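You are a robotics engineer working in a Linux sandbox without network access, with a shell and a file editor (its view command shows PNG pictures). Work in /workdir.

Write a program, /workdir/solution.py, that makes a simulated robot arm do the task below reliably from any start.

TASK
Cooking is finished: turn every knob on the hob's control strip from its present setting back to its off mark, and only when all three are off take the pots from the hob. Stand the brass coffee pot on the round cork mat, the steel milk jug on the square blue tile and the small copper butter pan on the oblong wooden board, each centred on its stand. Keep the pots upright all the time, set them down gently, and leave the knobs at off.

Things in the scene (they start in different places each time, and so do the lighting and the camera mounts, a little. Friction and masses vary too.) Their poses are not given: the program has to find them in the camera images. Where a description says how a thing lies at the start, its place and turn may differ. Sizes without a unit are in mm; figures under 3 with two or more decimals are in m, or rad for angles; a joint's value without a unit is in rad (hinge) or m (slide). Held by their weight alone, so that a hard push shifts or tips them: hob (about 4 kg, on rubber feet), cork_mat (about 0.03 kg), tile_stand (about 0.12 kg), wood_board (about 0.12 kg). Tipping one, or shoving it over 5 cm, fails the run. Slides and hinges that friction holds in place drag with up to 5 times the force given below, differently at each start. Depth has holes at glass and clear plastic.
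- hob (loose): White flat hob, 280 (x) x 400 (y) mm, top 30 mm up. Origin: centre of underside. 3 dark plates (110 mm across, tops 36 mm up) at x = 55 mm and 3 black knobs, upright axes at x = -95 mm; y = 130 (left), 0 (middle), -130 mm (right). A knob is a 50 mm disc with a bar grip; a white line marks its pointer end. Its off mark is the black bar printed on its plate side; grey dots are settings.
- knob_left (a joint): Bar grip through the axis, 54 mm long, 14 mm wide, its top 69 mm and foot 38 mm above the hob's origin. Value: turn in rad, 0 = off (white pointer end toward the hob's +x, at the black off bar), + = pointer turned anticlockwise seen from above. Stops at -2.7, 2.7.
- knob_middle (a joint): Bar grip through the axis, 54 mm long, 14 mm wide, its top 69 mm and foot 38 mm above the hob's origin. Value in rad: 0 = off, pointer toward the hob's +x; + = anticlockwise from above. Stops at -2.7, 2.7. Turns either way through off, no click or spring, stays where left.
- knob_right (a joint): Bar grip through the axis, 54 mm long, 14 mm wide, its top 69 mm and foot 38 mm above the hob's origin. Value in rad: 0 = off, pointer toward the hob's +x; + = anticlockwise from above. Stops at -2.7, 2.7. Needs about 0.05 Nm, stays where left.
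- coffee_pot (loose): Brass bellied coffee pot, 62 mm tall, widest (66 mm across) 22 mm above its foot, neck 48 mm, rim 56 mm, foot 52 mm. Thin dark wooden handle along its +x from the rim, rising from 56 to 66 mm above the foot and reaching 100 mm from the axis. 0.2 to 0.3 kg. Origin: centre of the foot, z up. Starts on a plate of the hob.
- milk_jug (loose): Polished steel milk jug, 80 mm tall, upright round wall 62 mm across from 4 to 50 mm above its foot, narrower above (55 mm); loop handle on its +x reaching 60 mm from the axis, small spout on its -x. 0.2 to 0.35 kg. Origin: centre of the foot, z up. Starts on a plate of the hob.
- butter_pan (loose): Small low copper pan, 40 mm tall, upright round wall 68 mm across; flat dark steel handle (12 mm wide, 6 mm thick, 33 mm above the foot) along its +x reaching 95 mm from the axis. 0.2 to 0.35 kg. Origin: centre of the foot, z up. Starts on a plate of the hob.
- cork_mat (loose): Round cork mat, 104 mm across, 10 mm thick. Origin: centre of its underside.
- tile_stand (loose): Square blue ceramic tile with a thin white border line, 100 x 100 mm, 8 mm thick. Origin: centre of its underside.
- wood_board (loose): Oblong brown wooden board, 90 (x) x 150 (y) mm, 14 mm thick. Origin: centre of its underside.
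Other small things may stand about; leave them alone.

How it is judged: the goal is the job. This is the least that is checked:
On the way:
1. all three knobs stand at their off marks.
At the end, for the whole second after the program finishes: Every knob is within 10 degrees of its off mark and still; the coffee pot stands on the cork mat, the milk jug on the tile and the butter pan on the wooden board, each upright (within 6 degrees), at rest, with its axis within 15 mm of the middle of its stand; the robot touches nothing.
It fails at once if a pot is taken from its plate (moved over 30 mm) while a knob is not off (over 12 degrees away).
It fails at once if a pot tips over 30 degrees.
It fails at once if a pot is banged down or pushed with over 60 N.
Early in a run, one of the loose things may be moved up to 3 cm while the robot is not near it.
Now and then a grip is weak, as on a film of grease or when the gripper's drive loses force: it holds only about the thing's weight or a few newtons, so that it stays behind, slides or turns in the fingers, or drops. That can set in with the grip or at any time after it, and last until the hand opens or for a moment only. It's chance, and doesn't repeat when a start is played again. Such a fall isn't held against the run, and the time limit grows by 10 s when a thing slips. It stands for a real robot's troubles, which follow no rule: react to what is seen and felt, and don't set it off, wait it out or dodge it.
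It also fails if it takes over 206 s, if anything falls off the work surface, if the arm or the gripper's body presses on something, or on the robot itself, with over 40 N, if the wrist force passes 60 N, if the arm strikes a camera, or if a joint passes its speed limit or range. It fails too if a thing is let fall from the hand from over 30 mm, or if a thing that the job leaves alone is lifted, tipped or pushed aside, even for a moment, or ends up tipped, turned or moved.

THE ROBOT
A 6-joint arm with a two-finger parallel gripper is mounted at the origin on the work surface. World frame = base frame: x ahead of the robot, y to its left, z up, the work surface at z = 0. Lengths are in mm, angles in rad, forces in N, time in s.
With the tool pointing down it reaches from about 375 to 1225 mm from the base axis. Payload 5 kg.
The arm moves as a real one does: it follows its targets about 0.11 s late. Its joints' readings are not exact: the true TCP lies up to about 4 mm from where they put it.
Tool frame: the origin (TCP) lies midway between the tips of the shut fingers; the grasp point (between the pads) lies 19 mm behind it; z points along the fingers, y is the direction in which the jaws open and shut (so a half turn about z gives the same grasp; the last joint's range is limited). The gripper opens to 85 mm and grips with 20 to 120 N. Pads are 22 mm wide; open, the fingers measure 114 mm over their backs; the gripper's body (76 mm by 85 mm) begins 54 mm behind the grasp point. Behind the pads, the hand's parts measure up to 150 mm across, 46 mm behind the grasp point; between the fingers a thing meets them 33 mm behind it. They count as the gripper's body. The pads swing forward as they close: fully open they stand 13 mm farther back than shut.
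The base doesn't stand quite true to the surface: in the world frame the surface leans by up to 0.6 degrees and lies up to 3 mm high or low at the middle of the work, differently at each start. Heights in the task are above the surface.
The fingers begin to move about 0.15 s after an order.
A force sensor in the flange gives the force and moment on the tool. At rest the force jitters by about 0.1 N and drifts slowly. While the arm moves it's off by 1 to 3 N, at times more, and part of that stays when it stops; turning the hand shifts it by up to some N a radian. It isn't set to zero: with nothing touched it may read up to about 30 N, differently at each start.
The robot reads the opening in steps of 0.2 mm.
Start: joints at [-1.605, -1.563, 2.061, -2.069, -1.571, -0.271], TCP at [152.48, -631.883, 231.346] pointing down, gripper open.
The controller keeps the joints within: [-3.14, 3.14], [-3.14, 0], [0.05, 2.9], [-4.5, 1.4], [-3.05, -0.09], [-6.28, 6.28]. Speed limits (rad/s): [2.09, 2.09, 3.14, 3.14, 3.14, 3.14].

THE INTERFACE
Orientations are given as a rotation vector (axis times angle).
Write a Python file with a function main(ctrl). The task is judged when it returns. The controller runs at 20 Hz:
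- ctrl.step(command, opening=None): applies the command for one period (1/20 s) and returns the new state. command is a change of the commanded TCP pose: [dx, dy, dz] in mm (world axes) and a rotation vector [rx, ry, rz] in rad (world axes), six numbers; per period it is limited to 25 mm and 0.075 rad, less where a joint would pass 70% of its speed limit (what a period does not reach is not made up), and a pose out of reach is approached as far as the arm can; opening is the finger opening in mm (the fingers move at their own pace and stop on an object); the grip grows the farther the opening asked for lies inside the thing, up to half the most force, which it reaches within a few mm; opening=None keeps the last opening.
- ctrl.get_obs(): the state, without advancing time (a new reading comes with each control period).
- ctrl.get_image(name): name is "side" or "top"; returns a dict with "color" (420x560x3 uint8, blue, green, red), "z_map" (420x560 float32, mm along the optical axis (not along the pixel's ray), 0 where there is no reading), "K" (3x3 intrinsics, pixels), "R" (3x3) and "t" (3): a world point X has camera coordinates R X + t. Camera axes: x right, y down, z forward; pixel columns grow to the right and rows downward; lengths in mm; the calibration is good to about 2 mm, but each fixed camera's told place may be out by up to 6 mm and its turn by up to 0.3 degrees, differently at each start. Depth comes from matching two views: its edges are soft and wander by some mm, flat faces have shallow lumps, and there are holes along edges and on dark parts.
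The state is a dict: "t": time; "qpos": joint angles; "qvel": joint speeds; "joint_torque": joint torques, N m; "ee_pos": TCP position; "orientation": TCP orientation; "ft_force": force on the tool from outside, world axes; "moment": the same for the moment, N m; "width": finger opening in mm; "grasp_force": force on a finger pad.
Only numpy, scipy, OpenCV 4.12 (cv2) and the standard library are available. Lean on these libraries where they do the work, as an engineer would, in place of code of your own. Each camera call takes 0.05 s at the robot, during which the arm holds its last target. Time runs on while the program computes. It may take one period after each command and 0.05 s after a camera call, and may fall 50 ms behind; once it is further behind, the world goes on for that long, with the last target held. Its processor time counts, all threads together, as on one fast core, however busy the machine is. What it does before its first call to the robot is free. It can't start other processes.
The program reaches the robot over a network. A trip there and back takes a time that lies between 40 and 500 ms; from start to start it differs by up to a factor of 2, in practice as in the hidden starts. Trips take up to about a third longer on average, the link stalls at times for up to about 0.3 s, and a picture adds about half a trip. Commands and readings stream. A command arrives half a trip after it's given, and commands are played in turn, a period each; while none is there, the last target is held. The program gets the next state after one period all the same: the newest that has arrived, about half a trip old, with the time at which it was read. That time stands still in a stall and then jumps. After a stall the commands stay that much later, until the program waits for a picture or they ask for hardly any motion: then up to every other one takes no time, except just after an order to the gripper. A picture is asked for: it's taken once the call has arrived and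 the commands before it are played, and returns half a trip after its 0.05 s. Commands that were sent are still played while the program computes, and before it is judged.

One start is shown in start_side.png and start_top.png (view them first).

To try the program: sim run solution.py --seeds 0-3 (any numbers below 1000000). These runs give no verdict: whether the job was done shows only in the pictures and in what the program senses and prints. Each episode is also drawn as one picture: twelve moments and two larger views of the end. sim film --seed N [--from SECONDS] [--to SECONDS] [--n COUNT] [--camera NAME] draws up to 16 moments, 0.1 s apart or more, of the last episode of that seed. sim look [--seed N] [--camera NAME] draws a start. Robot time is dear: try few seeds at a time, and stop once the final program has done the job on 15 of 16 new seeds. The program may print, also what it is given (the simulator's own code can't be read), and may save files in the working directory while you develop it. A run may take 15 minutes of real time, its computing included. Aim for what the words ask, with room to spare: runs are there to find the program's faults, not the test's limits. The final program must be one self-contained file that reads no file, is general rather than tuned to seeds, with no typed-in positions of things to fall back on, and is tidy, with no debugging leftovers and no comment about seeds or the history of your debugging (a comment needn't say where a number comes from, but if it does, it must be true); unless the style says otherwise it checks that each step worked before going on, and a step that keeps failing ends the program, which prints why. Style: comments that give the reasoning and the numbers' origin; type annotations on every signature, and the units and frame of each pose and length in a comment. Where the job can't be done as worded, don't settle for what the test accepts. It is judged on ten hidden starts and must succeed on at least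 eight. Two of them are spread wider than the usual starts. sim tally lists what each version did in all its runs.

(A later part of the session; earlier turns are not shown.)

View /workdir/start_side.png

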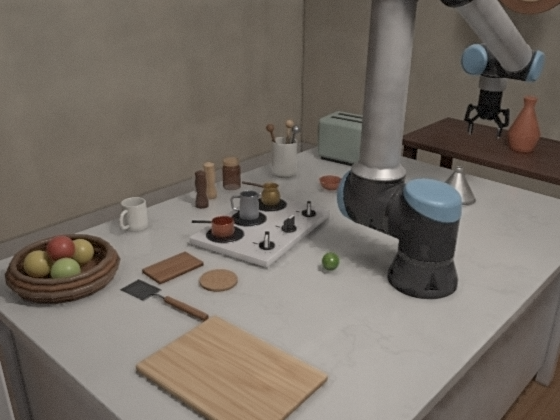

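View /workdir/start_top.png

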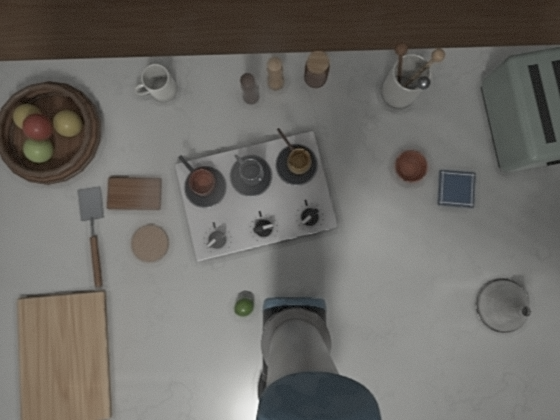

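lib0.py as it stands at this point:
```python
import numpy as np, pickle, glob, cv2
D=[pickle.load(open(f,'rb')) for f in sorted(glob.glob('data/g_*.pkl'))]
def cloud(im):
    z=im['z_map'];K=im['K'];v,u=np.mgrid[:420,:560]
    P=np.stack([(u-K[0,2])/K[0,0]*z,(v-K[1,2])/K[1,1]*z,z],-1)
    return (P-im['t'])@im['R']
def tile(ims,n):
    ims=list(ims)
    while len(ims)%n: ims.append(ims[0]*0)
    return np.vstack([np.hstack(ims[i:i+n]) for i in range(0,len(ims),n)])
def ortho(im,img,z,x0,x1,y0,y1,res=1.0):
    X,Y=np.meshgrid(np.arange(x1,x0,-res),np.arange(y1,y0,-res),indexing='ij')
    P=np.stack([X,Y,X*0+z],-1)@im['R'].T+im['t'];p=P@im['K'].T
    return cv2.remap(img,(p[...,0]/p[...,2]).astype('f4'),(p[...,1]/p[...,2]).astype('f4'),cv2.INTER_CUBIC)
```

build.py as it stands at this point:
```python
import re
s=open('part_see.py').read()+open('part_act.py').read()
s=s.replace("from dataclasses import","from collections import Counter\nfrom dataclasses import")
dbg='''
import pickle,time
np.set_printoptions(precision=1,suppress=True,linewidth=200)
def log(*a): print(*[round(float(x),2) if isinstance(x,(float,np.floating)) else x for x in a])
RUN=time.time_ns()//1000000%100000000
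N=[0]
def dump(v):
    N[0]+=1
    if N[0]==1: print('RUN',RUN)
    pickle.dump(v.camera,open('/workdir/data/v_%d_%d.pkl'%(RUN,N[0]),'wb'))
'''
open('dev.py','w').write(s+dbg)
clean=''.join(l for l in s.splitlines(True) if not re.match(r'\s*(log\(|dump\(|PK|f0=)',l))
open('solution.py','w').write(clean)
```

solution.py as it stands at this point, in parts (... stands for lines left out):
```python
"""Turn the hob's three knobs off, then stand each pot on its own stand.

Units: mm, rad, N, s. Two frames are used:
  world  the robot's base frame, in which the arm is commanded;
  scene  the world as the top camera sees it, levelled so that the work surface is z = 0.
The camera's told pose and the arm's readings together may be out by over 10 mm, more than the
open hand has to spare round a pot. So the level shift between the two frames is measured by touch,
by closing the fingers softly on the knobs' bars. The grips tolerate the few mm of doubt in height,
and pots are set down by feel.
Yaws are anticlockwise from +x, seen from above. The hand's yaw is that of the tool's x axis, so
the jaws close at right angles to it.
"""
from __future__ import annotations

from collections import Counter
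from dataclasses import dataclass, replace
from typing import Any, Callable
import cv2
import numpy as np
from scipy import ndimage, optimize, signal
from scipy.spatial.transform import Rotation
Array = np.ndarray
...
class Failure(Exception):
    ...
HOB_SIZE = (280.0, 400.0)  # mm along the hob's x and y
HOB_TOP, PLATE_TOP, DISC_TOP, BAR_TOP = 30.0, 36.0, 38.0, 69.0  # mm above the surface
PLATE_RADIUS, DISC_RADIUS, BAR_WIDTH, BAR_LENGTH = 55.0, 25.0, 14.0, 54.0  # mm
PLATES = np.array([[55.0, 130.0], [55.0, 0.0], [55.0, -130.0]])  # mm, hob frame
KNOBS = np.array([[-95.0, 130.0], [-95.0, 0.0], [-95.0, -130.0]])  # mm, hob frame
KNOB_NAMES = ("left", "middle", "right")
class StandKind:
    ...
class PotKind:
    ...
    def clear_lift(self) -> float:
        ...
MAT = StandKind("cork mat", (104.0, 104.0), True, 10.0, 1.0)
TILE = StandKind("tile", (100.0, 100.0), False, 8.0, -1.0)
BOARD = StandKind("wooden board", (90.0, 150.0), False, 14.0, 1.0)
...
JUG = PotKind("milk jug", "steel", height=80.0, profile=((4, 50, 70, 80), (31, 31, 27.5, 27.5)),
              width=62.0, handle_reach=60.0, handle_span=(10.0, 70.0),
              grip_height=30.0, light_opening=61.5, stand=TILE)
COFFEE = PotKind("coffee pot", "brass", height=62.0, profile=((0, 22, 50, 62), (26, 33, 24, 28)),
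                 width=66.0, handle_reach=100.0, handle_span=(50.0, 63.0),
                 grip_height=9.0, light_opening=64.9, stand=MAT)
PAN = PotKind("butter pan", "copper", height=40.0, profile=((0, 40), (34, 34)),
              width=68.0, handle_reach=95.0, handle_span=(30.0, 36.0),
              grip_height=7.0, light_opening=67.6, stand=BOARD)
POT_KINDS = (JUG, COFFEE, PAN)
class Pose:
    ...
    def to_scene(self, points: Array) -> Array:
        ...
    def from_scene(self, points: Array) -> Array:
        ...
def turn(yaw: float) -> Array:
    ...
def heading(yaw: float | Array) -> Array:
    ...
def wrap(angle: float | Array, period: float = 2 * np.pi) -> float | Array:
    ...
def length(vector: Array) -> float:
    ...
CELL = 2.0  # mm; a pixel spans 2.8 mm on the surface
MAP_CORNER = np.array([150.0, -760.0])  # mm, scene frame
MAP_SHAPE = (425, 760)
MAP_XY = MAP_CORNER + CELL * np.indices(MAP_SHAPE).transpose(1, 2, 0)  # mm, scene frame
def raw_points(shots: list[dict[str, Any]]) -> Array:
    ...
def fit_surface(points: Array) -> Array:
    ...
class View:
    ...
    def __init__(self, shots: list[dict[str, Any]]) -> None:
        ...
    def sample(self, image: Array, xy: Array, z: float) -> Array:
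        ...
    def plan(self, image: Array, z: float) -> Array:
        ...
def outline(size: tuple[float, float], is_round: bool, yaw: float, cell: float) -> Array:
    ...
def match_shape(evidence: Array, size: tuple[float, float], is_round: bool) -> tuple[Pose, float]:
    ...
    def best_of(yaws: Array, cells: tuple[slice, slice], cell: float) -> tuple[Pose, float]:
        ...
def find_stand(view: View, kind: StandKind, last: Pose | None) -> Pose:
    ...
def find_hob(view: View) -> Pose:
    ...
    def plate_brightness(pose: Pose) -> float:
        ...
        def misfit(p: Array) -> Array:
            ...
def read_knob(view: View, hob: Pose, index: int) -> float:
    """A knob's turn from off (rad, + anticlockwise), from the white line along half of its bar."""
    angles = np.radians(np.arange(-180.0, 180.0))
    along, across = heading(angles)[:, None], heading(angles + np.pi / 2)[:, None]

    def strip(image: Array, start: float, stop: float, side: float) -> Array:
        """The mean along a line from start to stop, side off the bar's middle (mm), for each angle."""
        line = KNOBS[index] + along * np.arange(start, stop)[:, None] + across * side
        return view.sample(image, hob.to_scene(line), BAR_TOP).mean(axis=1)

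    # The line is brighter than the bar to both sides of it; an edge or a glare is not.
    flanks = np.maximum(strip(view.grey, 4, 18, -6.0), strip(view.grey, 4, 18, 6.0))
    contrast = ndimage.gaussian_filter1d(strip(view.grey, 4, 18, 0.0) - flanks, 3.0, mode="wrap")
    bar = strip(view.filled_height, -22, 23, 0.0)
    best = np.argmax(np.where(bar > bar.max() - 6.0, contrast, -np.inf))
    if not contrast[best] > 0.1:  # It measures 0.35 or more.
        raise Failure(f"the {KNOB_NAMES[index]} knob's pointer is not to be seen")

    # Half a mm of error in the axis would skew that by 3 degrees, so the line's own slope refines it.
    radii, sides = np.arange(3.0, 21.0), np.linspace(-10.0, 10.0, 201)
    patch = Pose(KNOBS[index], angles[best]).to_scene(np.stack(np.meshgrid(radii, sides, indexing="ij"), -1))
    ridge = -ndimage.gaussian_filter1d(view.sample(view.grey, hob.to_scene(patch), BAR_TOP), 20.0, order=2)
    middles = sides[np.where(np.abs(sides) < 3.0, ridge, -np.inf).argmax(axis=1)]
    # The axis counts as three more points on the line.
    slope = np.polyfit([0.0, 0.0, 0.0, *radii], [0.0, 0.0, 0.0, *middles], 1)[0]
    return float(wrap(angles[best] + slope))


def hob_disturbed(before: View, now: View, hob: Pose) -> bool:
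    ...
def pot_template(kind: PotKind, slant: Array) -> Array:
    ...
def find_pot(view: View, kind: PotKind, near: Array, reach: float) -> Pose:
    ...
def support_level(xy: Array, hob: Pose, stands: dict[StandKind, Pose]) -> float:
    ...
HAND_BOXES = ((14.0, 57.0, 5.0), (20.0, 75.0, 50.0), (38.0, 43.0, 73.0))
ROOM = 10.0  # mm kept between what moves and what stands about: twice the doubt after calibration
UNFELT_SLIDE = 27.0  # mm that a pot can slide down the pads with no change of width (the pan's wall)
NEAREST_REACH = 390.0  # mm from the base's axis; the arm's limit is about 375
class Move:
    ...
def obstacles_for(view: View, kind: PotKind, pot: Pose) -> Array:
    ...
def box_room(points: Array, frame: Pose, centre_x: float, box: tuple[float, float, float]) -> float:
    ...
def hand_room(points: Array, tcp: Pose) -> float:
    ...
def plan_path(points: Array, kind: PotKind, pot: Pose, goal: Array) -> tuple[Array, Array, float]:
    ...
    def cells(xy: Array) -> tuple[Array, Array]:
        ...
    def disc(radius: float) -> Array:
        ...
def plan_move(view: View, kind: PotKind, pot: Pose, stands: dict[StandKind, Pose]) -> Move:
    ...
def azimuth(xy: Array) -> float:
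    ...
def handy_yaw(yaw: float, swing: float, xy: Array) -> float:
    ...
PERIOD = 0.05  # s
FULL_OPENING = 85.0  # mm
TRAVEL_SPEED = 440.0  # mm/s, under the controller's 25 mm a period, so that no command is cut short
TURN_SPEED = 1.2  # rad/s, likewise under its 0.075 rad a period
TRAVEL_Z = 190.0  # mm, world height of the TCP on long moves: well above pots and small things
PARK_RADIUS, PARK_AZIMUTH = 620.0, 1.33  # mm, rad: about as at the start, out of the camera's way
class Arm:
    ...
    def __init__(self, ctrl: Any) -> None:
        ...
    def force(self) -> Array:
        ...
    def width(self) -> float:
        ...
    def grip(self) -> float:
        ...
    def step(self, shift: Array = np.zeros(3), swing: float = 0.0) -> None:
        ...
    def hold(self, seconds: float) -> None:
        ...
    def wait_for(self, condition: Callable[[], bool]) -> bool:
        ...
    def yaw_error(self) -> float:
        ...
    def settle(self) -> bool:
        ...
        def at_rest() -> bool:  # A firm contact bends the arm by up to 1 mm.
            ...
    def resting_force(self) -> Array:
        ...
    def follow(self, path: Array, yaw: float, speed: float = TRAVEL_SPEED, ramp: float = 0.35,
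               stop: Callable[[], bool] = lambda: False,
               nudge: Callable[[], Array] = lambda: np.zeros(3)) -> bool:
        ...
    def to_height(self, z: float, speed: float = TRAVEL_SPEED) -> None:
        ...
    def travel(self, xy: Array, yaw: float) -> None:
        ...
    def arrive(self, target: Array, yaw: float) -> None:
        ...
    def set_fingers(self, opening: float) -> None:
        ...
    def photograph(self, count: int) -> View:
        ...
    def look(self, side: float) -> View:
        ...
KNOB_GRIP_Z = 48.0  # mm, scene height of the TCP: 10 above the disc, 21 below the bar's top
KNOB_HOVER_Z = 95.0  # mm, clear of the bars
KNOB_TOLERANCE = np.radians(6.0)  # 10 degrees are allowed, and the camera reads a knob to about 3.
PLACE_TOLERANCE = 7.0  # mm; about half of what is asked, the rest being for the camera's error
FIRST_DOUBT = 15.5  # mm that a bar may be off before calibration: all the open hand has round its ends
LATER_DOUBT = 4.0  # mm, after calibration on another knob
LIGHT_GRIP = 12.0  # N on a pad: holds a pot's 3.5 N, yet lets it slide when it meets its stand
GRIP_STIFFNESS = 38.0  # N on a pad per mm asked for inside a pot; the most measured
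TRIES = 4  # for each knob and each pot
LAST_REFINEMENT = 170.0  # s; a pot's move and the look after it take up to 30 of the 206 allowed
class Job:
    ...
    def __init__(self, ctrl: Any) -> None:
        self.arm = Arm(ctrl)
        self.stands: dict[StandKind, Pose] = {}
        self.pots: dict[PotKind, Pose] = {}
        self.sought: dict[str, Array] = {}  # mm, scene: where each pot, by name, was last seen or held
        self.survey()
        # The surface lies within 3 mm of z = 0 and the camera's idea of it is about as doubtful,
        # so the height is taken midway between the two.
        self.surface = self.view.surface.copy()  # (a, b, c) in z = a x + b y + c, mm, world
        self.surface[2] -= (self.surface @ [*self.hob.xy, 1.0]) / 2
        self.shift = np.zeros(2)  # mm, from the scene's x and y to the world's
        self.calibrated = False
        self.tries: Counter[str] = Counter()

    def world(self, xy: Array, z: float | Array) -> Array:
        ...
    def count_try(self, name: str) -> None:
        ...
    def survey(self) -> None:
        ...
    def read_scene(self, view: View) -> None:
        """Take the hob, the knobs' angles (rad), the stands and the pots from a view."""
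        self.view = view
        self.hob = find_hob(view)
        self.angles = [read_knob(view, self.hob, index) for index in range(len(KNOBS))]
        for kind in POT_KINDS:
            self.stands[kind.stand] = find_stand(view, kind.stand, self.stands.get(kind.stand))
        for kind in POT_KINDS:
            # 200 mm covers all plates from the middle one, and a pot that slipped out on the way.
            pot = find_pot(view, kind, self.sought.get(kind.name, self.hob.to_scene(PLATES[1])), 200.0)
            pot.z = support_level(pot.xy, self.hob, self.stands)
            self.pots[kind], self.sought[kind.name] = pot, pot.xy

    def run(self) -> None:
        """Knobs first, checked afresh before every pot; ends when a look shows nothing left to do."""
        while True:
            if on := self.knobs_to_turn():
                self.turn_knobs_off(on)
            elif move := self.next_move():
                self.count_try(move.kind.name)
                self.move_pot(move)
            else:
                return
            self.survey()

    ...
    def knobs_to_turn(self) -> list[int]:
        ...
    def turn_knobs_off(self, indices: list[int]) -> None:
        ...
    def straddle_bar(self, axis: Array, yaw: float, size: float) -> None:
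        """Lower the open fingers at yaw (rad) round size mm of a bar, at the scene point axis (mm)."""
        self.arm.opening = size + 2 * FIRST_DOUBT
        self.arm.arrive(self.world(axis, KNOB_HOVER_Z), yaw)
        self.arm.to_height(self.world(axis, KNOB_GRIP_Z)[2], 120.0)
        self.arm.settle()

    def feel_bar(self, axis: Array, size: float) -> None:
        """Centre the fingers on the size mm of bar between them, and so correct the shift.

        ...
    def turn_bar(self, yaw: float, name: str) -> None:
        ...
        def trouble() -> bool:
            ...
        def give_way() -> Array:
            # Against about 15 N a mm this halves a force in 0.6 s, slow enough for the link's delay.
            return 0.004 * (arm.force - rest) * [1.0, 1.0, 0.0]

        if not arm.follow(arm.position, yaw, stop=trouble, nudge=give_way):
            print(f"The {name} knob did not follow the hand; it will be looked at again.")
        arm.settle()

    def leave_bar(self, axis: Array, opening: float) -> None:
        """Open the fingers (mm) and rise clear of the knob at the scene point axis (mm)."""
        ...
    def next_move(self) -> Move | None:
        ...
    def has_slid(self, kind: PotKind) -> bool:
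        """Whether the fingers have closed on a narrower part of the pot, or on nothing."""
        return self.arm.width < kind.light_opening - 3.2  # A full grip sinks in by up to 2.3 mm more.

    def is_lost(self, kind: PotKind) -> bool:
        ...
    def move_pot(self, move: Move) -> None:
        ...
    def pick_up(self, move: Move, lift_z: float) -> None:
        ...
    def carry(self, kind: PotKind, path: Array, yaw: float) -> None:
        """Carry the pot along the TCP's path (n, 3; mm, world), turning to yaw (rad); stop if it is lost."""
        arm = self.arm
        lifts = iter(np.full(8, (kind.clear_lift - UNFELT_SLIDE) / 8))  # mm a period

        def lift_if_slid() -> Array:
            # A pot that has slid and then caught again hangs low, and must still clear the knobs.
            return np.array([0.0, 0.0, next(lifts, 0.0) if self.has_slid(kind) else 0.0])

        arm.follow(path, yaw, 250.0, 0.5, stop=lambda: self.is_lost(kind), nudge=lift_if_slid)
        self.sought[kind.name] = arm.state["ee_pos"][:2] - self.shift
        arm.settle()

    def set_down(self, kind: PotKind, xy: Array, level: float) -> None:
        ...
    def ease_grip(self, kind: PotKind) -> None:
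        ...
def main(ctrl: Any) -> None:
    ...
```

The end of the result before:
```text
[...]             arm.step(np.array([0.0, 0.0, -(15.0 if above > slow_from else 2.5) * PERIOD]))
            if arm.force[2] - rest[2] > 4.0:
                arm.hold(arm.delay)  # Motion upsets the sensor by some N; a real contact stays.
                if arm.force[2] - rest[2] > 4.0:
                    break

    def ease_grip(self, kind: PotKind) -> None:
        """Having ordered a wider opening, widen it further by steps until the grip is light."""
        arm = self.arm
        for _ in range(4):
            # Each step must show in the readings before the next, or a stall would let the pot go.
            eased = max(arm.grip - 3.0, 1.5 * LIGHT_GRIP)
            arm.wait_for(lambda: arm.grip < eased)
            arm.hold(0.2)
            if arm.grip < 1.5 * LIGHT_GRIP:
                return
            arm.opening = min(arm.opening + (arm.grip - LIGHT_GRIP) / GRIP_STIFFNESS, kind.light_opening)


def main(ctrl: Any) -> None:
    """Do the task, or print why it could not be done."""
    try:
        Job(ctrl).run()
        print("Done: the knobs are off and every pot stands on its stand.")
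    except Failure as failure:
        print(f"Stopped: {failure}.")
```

```bash
cd /workdir; python3 - <<'E'
s=open('part_act.py').read()
s=s.replace("        self.sought: dict[str, Array] = {}  # mm, scene: where each pot, by name, was last seen or held\n","        # For each pot, by name, the scene point and the reach round it (mm) in which to look for it.\n        self.sought: dict[str, tuple[Array, float]] = {}\n")
a=s.index("            # 200 mm covers all plates");b=s.index("    def run(self)")
s=s[:a]+'''            all_plates = (self.hob.to_scene(PLATES[1]), SEARCH_REACH)
            pot = find_pot(view, kind, *self.sought.get(kind.name, all_plates))
            pot.z = support_level(pot.xy, self.hob, self.stands)
            self.pots[kind], self.sought[kind.name] = pot, (pot.xy, SEARCH_REACH)

'''+s[b:]
s=s.replace('''        self.sought[kind.name] = arm.state["ee_pos"][:2] - self.shift
        arm.settle()
''','''        arm.settle()
        # It may have been lost anywhere between the start and here.
        start, end = path[0, :2] - self.shift, arm.position[:2] - self.shift
        self.sought[kind.name] = ((start + end) / 2, length(end - start) / 2 + SEARCH_REACH)
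''')
s=s.replace("TRIES = 4 ","SEARCH_REACH = 200.0  # mm; covers all plates from the middle one, and a fallen pot's bounce\nTRIES = 4 ").replace("up to 2.3 mm more","up to 2.5 mm more")
open('part_act.py','w').write(s)
s=open('part_see.py').read()
s=s.replace("So the level shift between the two frames is measured by touch,\nby closing","So the x-y shift between the two frames is measured by touch,\nby closing")
s=s.replace("    if not contrast[best] > 0.1:","    log('contrast',contrast[best])\n    if not contrast[best] > 0.1:")
open('part_see.py','w').write(s)
E
python3 build.py; cat > t8.py <<'E'
from lib0 import *
import dev,time
from dev import *
L=[];dev.log=lambda *a:L.append(a)
fs=sorted(glob.glob('data/v_*'))[::4];bad=0;T=0
for f in fs:
    v=View([pickle.load(open(f,'rb'))]);h=find_hob(v);[read_knob(v,h,i) for i in range(3)]
    for k in POT_KINDS:
        t=time.process_time()
        try:p=find_pot(v,k,np.array([550.,0]),650)
        except Failure as e:print(f,e);continue
        T=max(T,time.process_time()-t)
        q=find_pot(v,k,p.xy,60)
        if length(p.xy-q.xy)>3 or L[-1][-1]<.45 or abs(p.xy[1])>560 or p.xy[0]>760:print(f,L[-2:])
print(len(fs),T*100,min(l[1] for l in L if l[0]=='contrast')*100)
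E
python3 t8.py; cat r1.txt r3.txt r4.txt | grep " stand " | grep -v Done | awk '{print $2,$NF}' | sort | awk '!s[$1]++'; awk 'length>110' solution.py; sed -n 165,400p solution.py | grep -n "#"
```

```text
data/v_22101438_5.pkl [('pot', 'butter pan', array([ 632., -212.]), 0.0, 0.36096155643463135), ('pot', 'butter pan', array([ 632., -212.]), 0.0, 0.3611440658569336)]
data/v_22101705_3.pkl the milk jug is not to be seen standing upright
data/v_22101818_5.pkl the coffee pot is not to be seen standing upright
39 198.02695000000003 37.67832
cork 0.52
tile 0.35
wooden 0.64
            self.travel(PARK_RADIUS * heading(bearing), float(np.clip(self.yaw, bearing - 1.5, bearing + 1.5)))
7:        self.points = points  # mm, scene frame, one per pixel
9:        self.height = points[..., 2].astype(np.float32)  # mm, per pixel
13:        self.eye = -self.camera["R"].T @ self.camera["t"]  # mm; the camera's place
15:        # The bare surface is nearly white, which takes out the tint of the light.
41:    band = 12.0  # mm; wider than the blur of the depth's edges
65:    # Every third cell of the whole map first, then every cell round the best place.
82:    # The stands measure 0.14 to 0.2. The wrong colour counts more than none, which may be a glare.
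86:    if last:  # It moves by 30 mm at most, and 15 mm of the surface round it must stay in.
89:    if fit < 0.25:  # A bare stand fits at 0.6 or more, one under its pot at 0.4 or more.
106:    # The outline fits either way round; the dark plates tell which.
123:            # The plates' rims make them look larger, so each sort of circle has its own allowance.
127:        # Pots and bars hide parts of the circles, hence the robust loss.
131:    if np.median(np.abs(result.fun)) > 2.5:  # It measures under 1 mm.
146:    # The line is brighter than the bar to both sides of it; an edge or a glare is not.
151:    if not contrast[best] > 0.1:  # It measures 0.35 or more.
154:    # Half a mm of error in the axis would skew that by 3 degrees, so the line's own slope refines it.
159:    # The axis counts as three more points on the line.
169:    # Single pixels flicker along edges; a shift of 6 mm changes a strip two pixels wide.
178:    half = int(44.0 / CELL)  # 10 mm beyond the widest pot
181:    for z in np.linspace(0, kind.height, 25):  # Rings of the wall, the higher hiding the lower.
185:    return cv2.GaussianBlur(template, None, 2.5 / CELL)  # The depth's edges are soft by a pixel.
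199:        # Warmth measures about 0 for the steel and 0.25 for the others; redness over warmth
200:        # about 0.4 for the brass and 0.7 for the copper.
204:        for _ in range(2):  # The second time with the slant of the place just found.
213:    if fit < 0.35:  # An upright pot fits at about 0.5 to 0.8, other things at up to 0.3.
216:    # The handle is the ridge that runs outward at its own height.
```

```bash
cd /workdir; python3 - <<'E'
s=open('part_see.py').read()
s=s.replace("if fit < 0.25:  # A bare stand fits at 0.6 or more, one under its pot at 0.4 or more.","if fit < (0.2 if last else 0.3):  # A bare stand fits at 0.6 or more, one under its pot at 0.35.")
s=s.replace("if fit < 0.35:  # An upright pot fits at about 0.5 to 0.8, other things at up to 0.3.","if fit < 0.33:  # An upright pot fits at 0.35 to 0.8, other things at up to about 0.3.")
open('part_see.py','w').write(s)
s=open('part_act.py').read()
s=s.replace('''            self.travel(PARK_RADIUS * heading(bearing), float(np.clip(self.yaw, bearing - 1.5, bearing + 1.5)))
''','''            # The hand turns only as far as keeps the last joint within 1.5 rad of mid-range.
            yaw = float(np.clip(self.yaw, bearing - 1.5, bearing + 1.5))
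            self.travel(PARK_RADIUS * heading(bearing), yaw)
''')
open('part_act.py','w').write(s)
E
python3 build.py; grep -nE "log\(|dump|PK|f0" solution.py; sim run solution.py --seeds 100-115
```

```text
seed 100: ran (111.27 s, 2.15 s of it while the program computed)
  peaks (forces smoothed over 0.04 s; joint_speed as a share of its limit): {'wrist_N': 19.32, 'joint_speed': 0.45}
  printed:
    Done: the knobs are off and every pot stands on its stand.
seed 101: ran (116.92 s, 2.36 s of it while the program computed)
  peaks (forces smoothed over 0.04 s; joint_speed as a share of its limit): {'wrist_N': 22.38, 'joint_speed': 0.46}
  printed:
    Done: the knobs are off and every pot stands on its stand.
seed 102: ran (110.75 s, 2.75 s of it while the program computed)
  peaks (forces smoothed over 0.04 s; joint_speed as a share of its limit): {'wrist_N': 21.07, 'joint_speed': 0.43}
  printed:
    Done: the knobs are off and every pot stands on its stand.
seed 103: ran (114.45 s, 2.82 s of it while the program computed)
  peaks (forces smoothed over 0.04 s; joint_speed as a share of its limit): {'wrist_N': 22.54, 'joint_speed': 0.43}
  printed:
    Done: the knobs are off and every pot stands on its stand.
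seed 104: ran (125.03 s, 3.33 s of it while the program computed)
  peaks (forces smoothed over 0.04 s; joint_speed as a share of its limit): {'wrist_N': 18.62, 'joint_speed': 0.46}
  printed:
    Done: the knobs are off and every pot stands on its stand.
seed 105: ran (108.36 s, 3.33 s of it while the program computed)
  peaks (forces smoothed over 0.04 s; joint_speed as a share of its limit): {'wrist_N': 20.88, 'joint_speed': 0.43}
  printed:
    Done: the knobs are off and every pot stands on its stand.
seed 106: ran (112.58 s, 2.02 s of it while the program computed)
  peaks (forces smoothed over 0.04 s; joint_speed as a share of its limit): {'wrist_N': 23.65, 'joint_speed': 0.43}
  printed:
    Done: the knobs are off and every pot stands on its stand.
seed 107: ran (127.9 s, 2.79 s of it while the program computed)
  peaks (forces smoothed over 0.04 s; joint_speed as a share of its limit): {'wrist_N': 20.9, 'joint_speed': 0.45}
  printed:
    Done: the knobs are off and every pot stands on its stand.
seed 108: ran (119.36 s, 2.33 s of it while the program computed)
  peaks (forces smoothed over 0.04 s; joint_speed as a share of its limit): {'wrist_N': 21.05, 'joint_speed': 0.43}
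  printed:
    Done: the knobs are off and every pot stands on its stand.
seed 109: ran (117.93 s, 3.43 s of it while the program computed)
  peaks (forces smoothed over 0.04 s; joint_speed as a share of its limit): {'wrist_N': 32.19, 'joint_speed': 0.44}
  printed:
    Done: the knobs are off and every pot stands on its stand.
seed 110: ran (107.91 s, 2.41 s of it while the program computed)
  peaks (forces smoothed over 0.04 s; joint_speed as a share of its limit): {'wrist_N': 21.55, 'joint_speed': 0.48}
  printed:
    Done: the knobs are off and every pot stands on its stand.
seed 111: ran (113.82 s, 2.74 s of it while the program computed)
  peaks (forces smoothed over 0.04 s; joint_speed as a share of its limit): {'wrist_N': 24.08, 'joint_speed': 0.46}
  printed:
    Done: the knobs are off and every pot stands on its stand.
seed 112: ran (105.28 s, 2.5 s of it while the program computed)
  peaks (forces smoothed over 0.04 s; joint_speed as a share of its limit): {'wrist_N': 18.53, 'joint_speed': 0.44}
  printed:
    Done: the knobs are off and every pot stands on its stand.
seed 113: ran (105.33 s, 2.54 s of it while the program computed)
  peaks (forces smoothed over 0.04 s; joint_speed as a share of its limit): {'wrist_N': 16.5, 'joint_speed': 0.48}
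  printed:
    Done: the knobs are off and every pot stands on its stand.
seed 114: ran (112.07 s, 2.36 s of it while the program computed)
  peaks (forces smoothed over 0.04 s; joint_speed as a share of its limit): {'wrist_N': 25.3, 'joint_speed': 0.46}
  printed:
    Done: the knobs are off and every pot stands on its stand.
seed 115: ran (108.77 s, 2.29 s of it while the program computed)
  peaks (forces smoothed over 0.04 s; joint_speed as a share of its limit): {'wrist_N': 21.67, 'joint_speed': 0.46}
  printed:
    Done: the knobs are off and every pot stands on its stand.
seed 100 drawn, picture: /workdir/pics/film_61_100.png
seed 101 drawn, picture: /workdir/pics/film_61_101.png
seed 102 drawn, picture: /workdir/pics/film_61_102.png
seed 103 drawn, picture: /workdir/pics/film_61_103.png
seed 104 drawn, picture: /workdir/pics/film_61_104.png
seed 105 drawn, picture: /workdir/pics/film_61_105.png
seed 106 drawn, picture: /workdir/pics/film_61_106.png
seed 107 drawn, picture: /workdir/pics/film_61_107.png
seed 108 drawn, picture: /workdir/pics/film_61_108.png
seed 109 drawn, picture: /workdir/pics/film_61_109.png
seed 110 drawn, picture: /workdir/pics/film_61_110.png
seed 111 drawn, picture: /workdir/pics/film_61_111.png
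seed 112 drawn, picture: /workdir/pics/film_61_112.png
seed 113 drawn, picture: /workdir/pics/film_61_113.png
seed 114 drawn, picture: /workdir/pics/film_61_114.png
seed 115 drawn, picture: /workdir/pics/film_61_115.png
16 run
```

```bash
cd /workdir; python3 -c "
from lib0 import tile
import cv2
I=[cv2.resize(cv2.imread('pics/film_61_%d.png'%i)[720:1030,50:550],None,fx=1.0,fy=1.0) for i in range(100,116)]
cv2.imwrite('pics/a.png',cv2.convertScaleAbs(tile(I,4),alpha=1.35))"; sim tally solution.py; mkdir -p dev && mv grab.py exp1.py inj*.py t?.py lib0.py part_*.py build.py dev.py r?.txt data dev/; ls
```

View /workdir/pics/a.png

```text
version 1, grab.py: 12 runs, on seeds 0-11; peak wrist force 0 N, highest fall 0 mm, largest shift of a thing to be left alone 0 mm
version 2, exp1.py: 1 runs, on seeds 1; peak wrist force 61 N, highest fall 0 mm, largest shift of a thing to be left alone 0 mm
version 3, exp1.py: 1 runs, on seeds 1; peak wrist force 41 N, highest fall 0 mm, largest shift of a thing to be left alone 0 mm
version 4, dev.py: 1 runs, on seeds 1; peak wrist force 27 N, highest fall 0 mm, largest shift of a thing to be left alone 0 mm
version 5, dev.py: 4 runs, on seeds 0,2-3,5; peak wrist force 27 N, highest fall 0 mm, largest shift of a thing to be left alone 0 mm
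version 6, dev.py: 8 runs, on seeds 6-13; peak wrist force 31 N, highest fall 18 mm, largest shift of a thing to be left alone 0 mm
version 7, inj.py: 4 runs, on seeds 20-23; peak wrist force 30 N, highest fall 73 mm, largest shift of a thing to be left alone 0 mm
version 8, dev.py: 8 runs, on seeds 30-37; peak wrist force 29 N, highest fall 0 mm, largest shift of a thing to be left alone 0 mm
version 9, inj.py: 3 runs, on seeds 33,35-36; peak wrist force 62 N, highest fall 0 mm, largest shift of a thing to be left alone 0 mm
version 10, inj2.py: 3 runs, on seeds 33,35-36; peak wrist force 24 N, highest fall 0 mm, largest shift of a thing to be left alone 0 mm
version 11, solution.py as it stands: 16 runs, on seeds 100-115; peak wrist force 32 N, highest fall 0 mm, largest shift of a thing to be left alone 0 mm
dev
pics
solution.py
start_side.png
start_top.png
```

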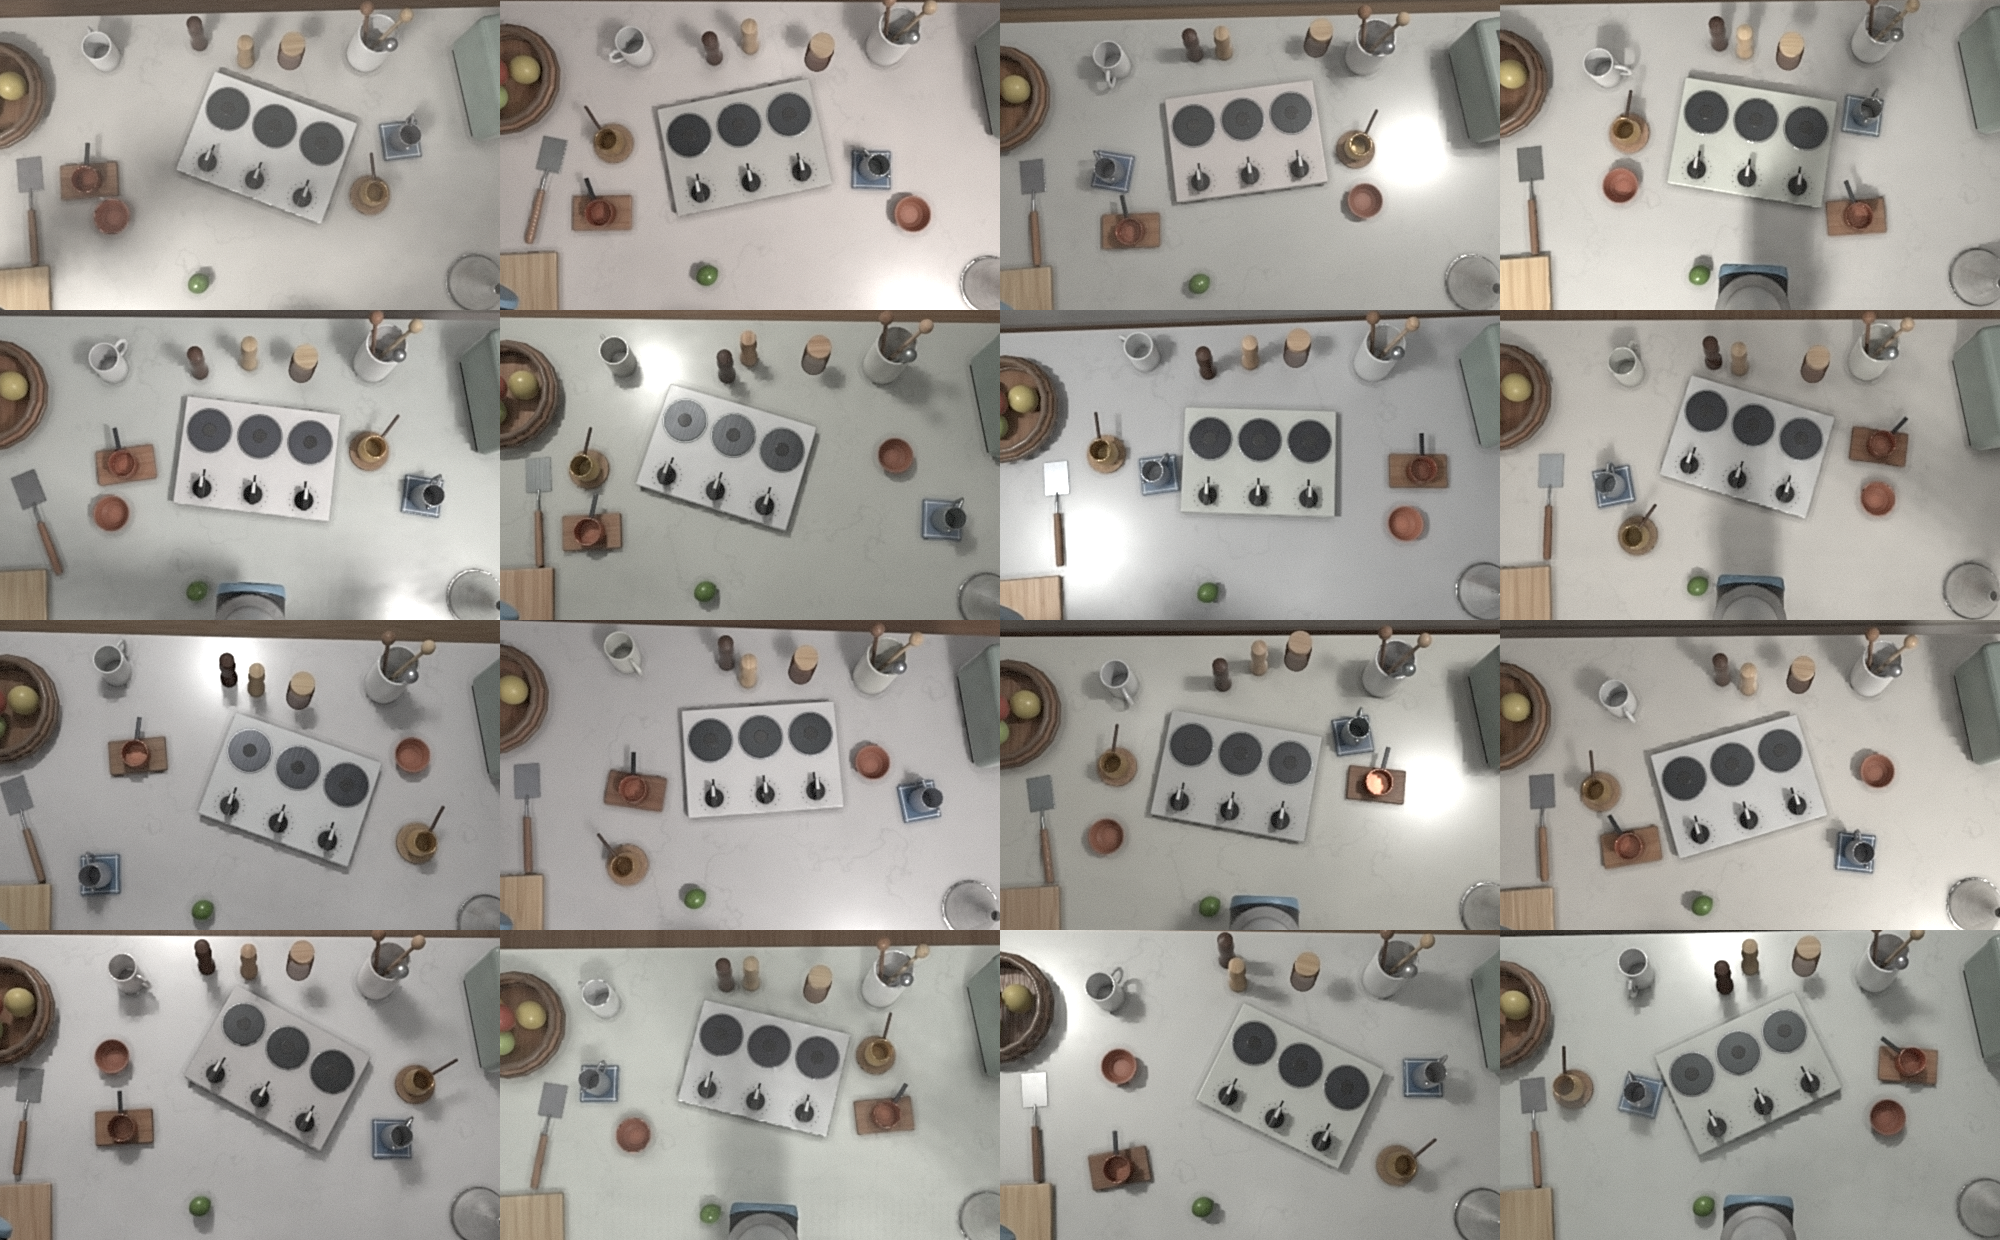

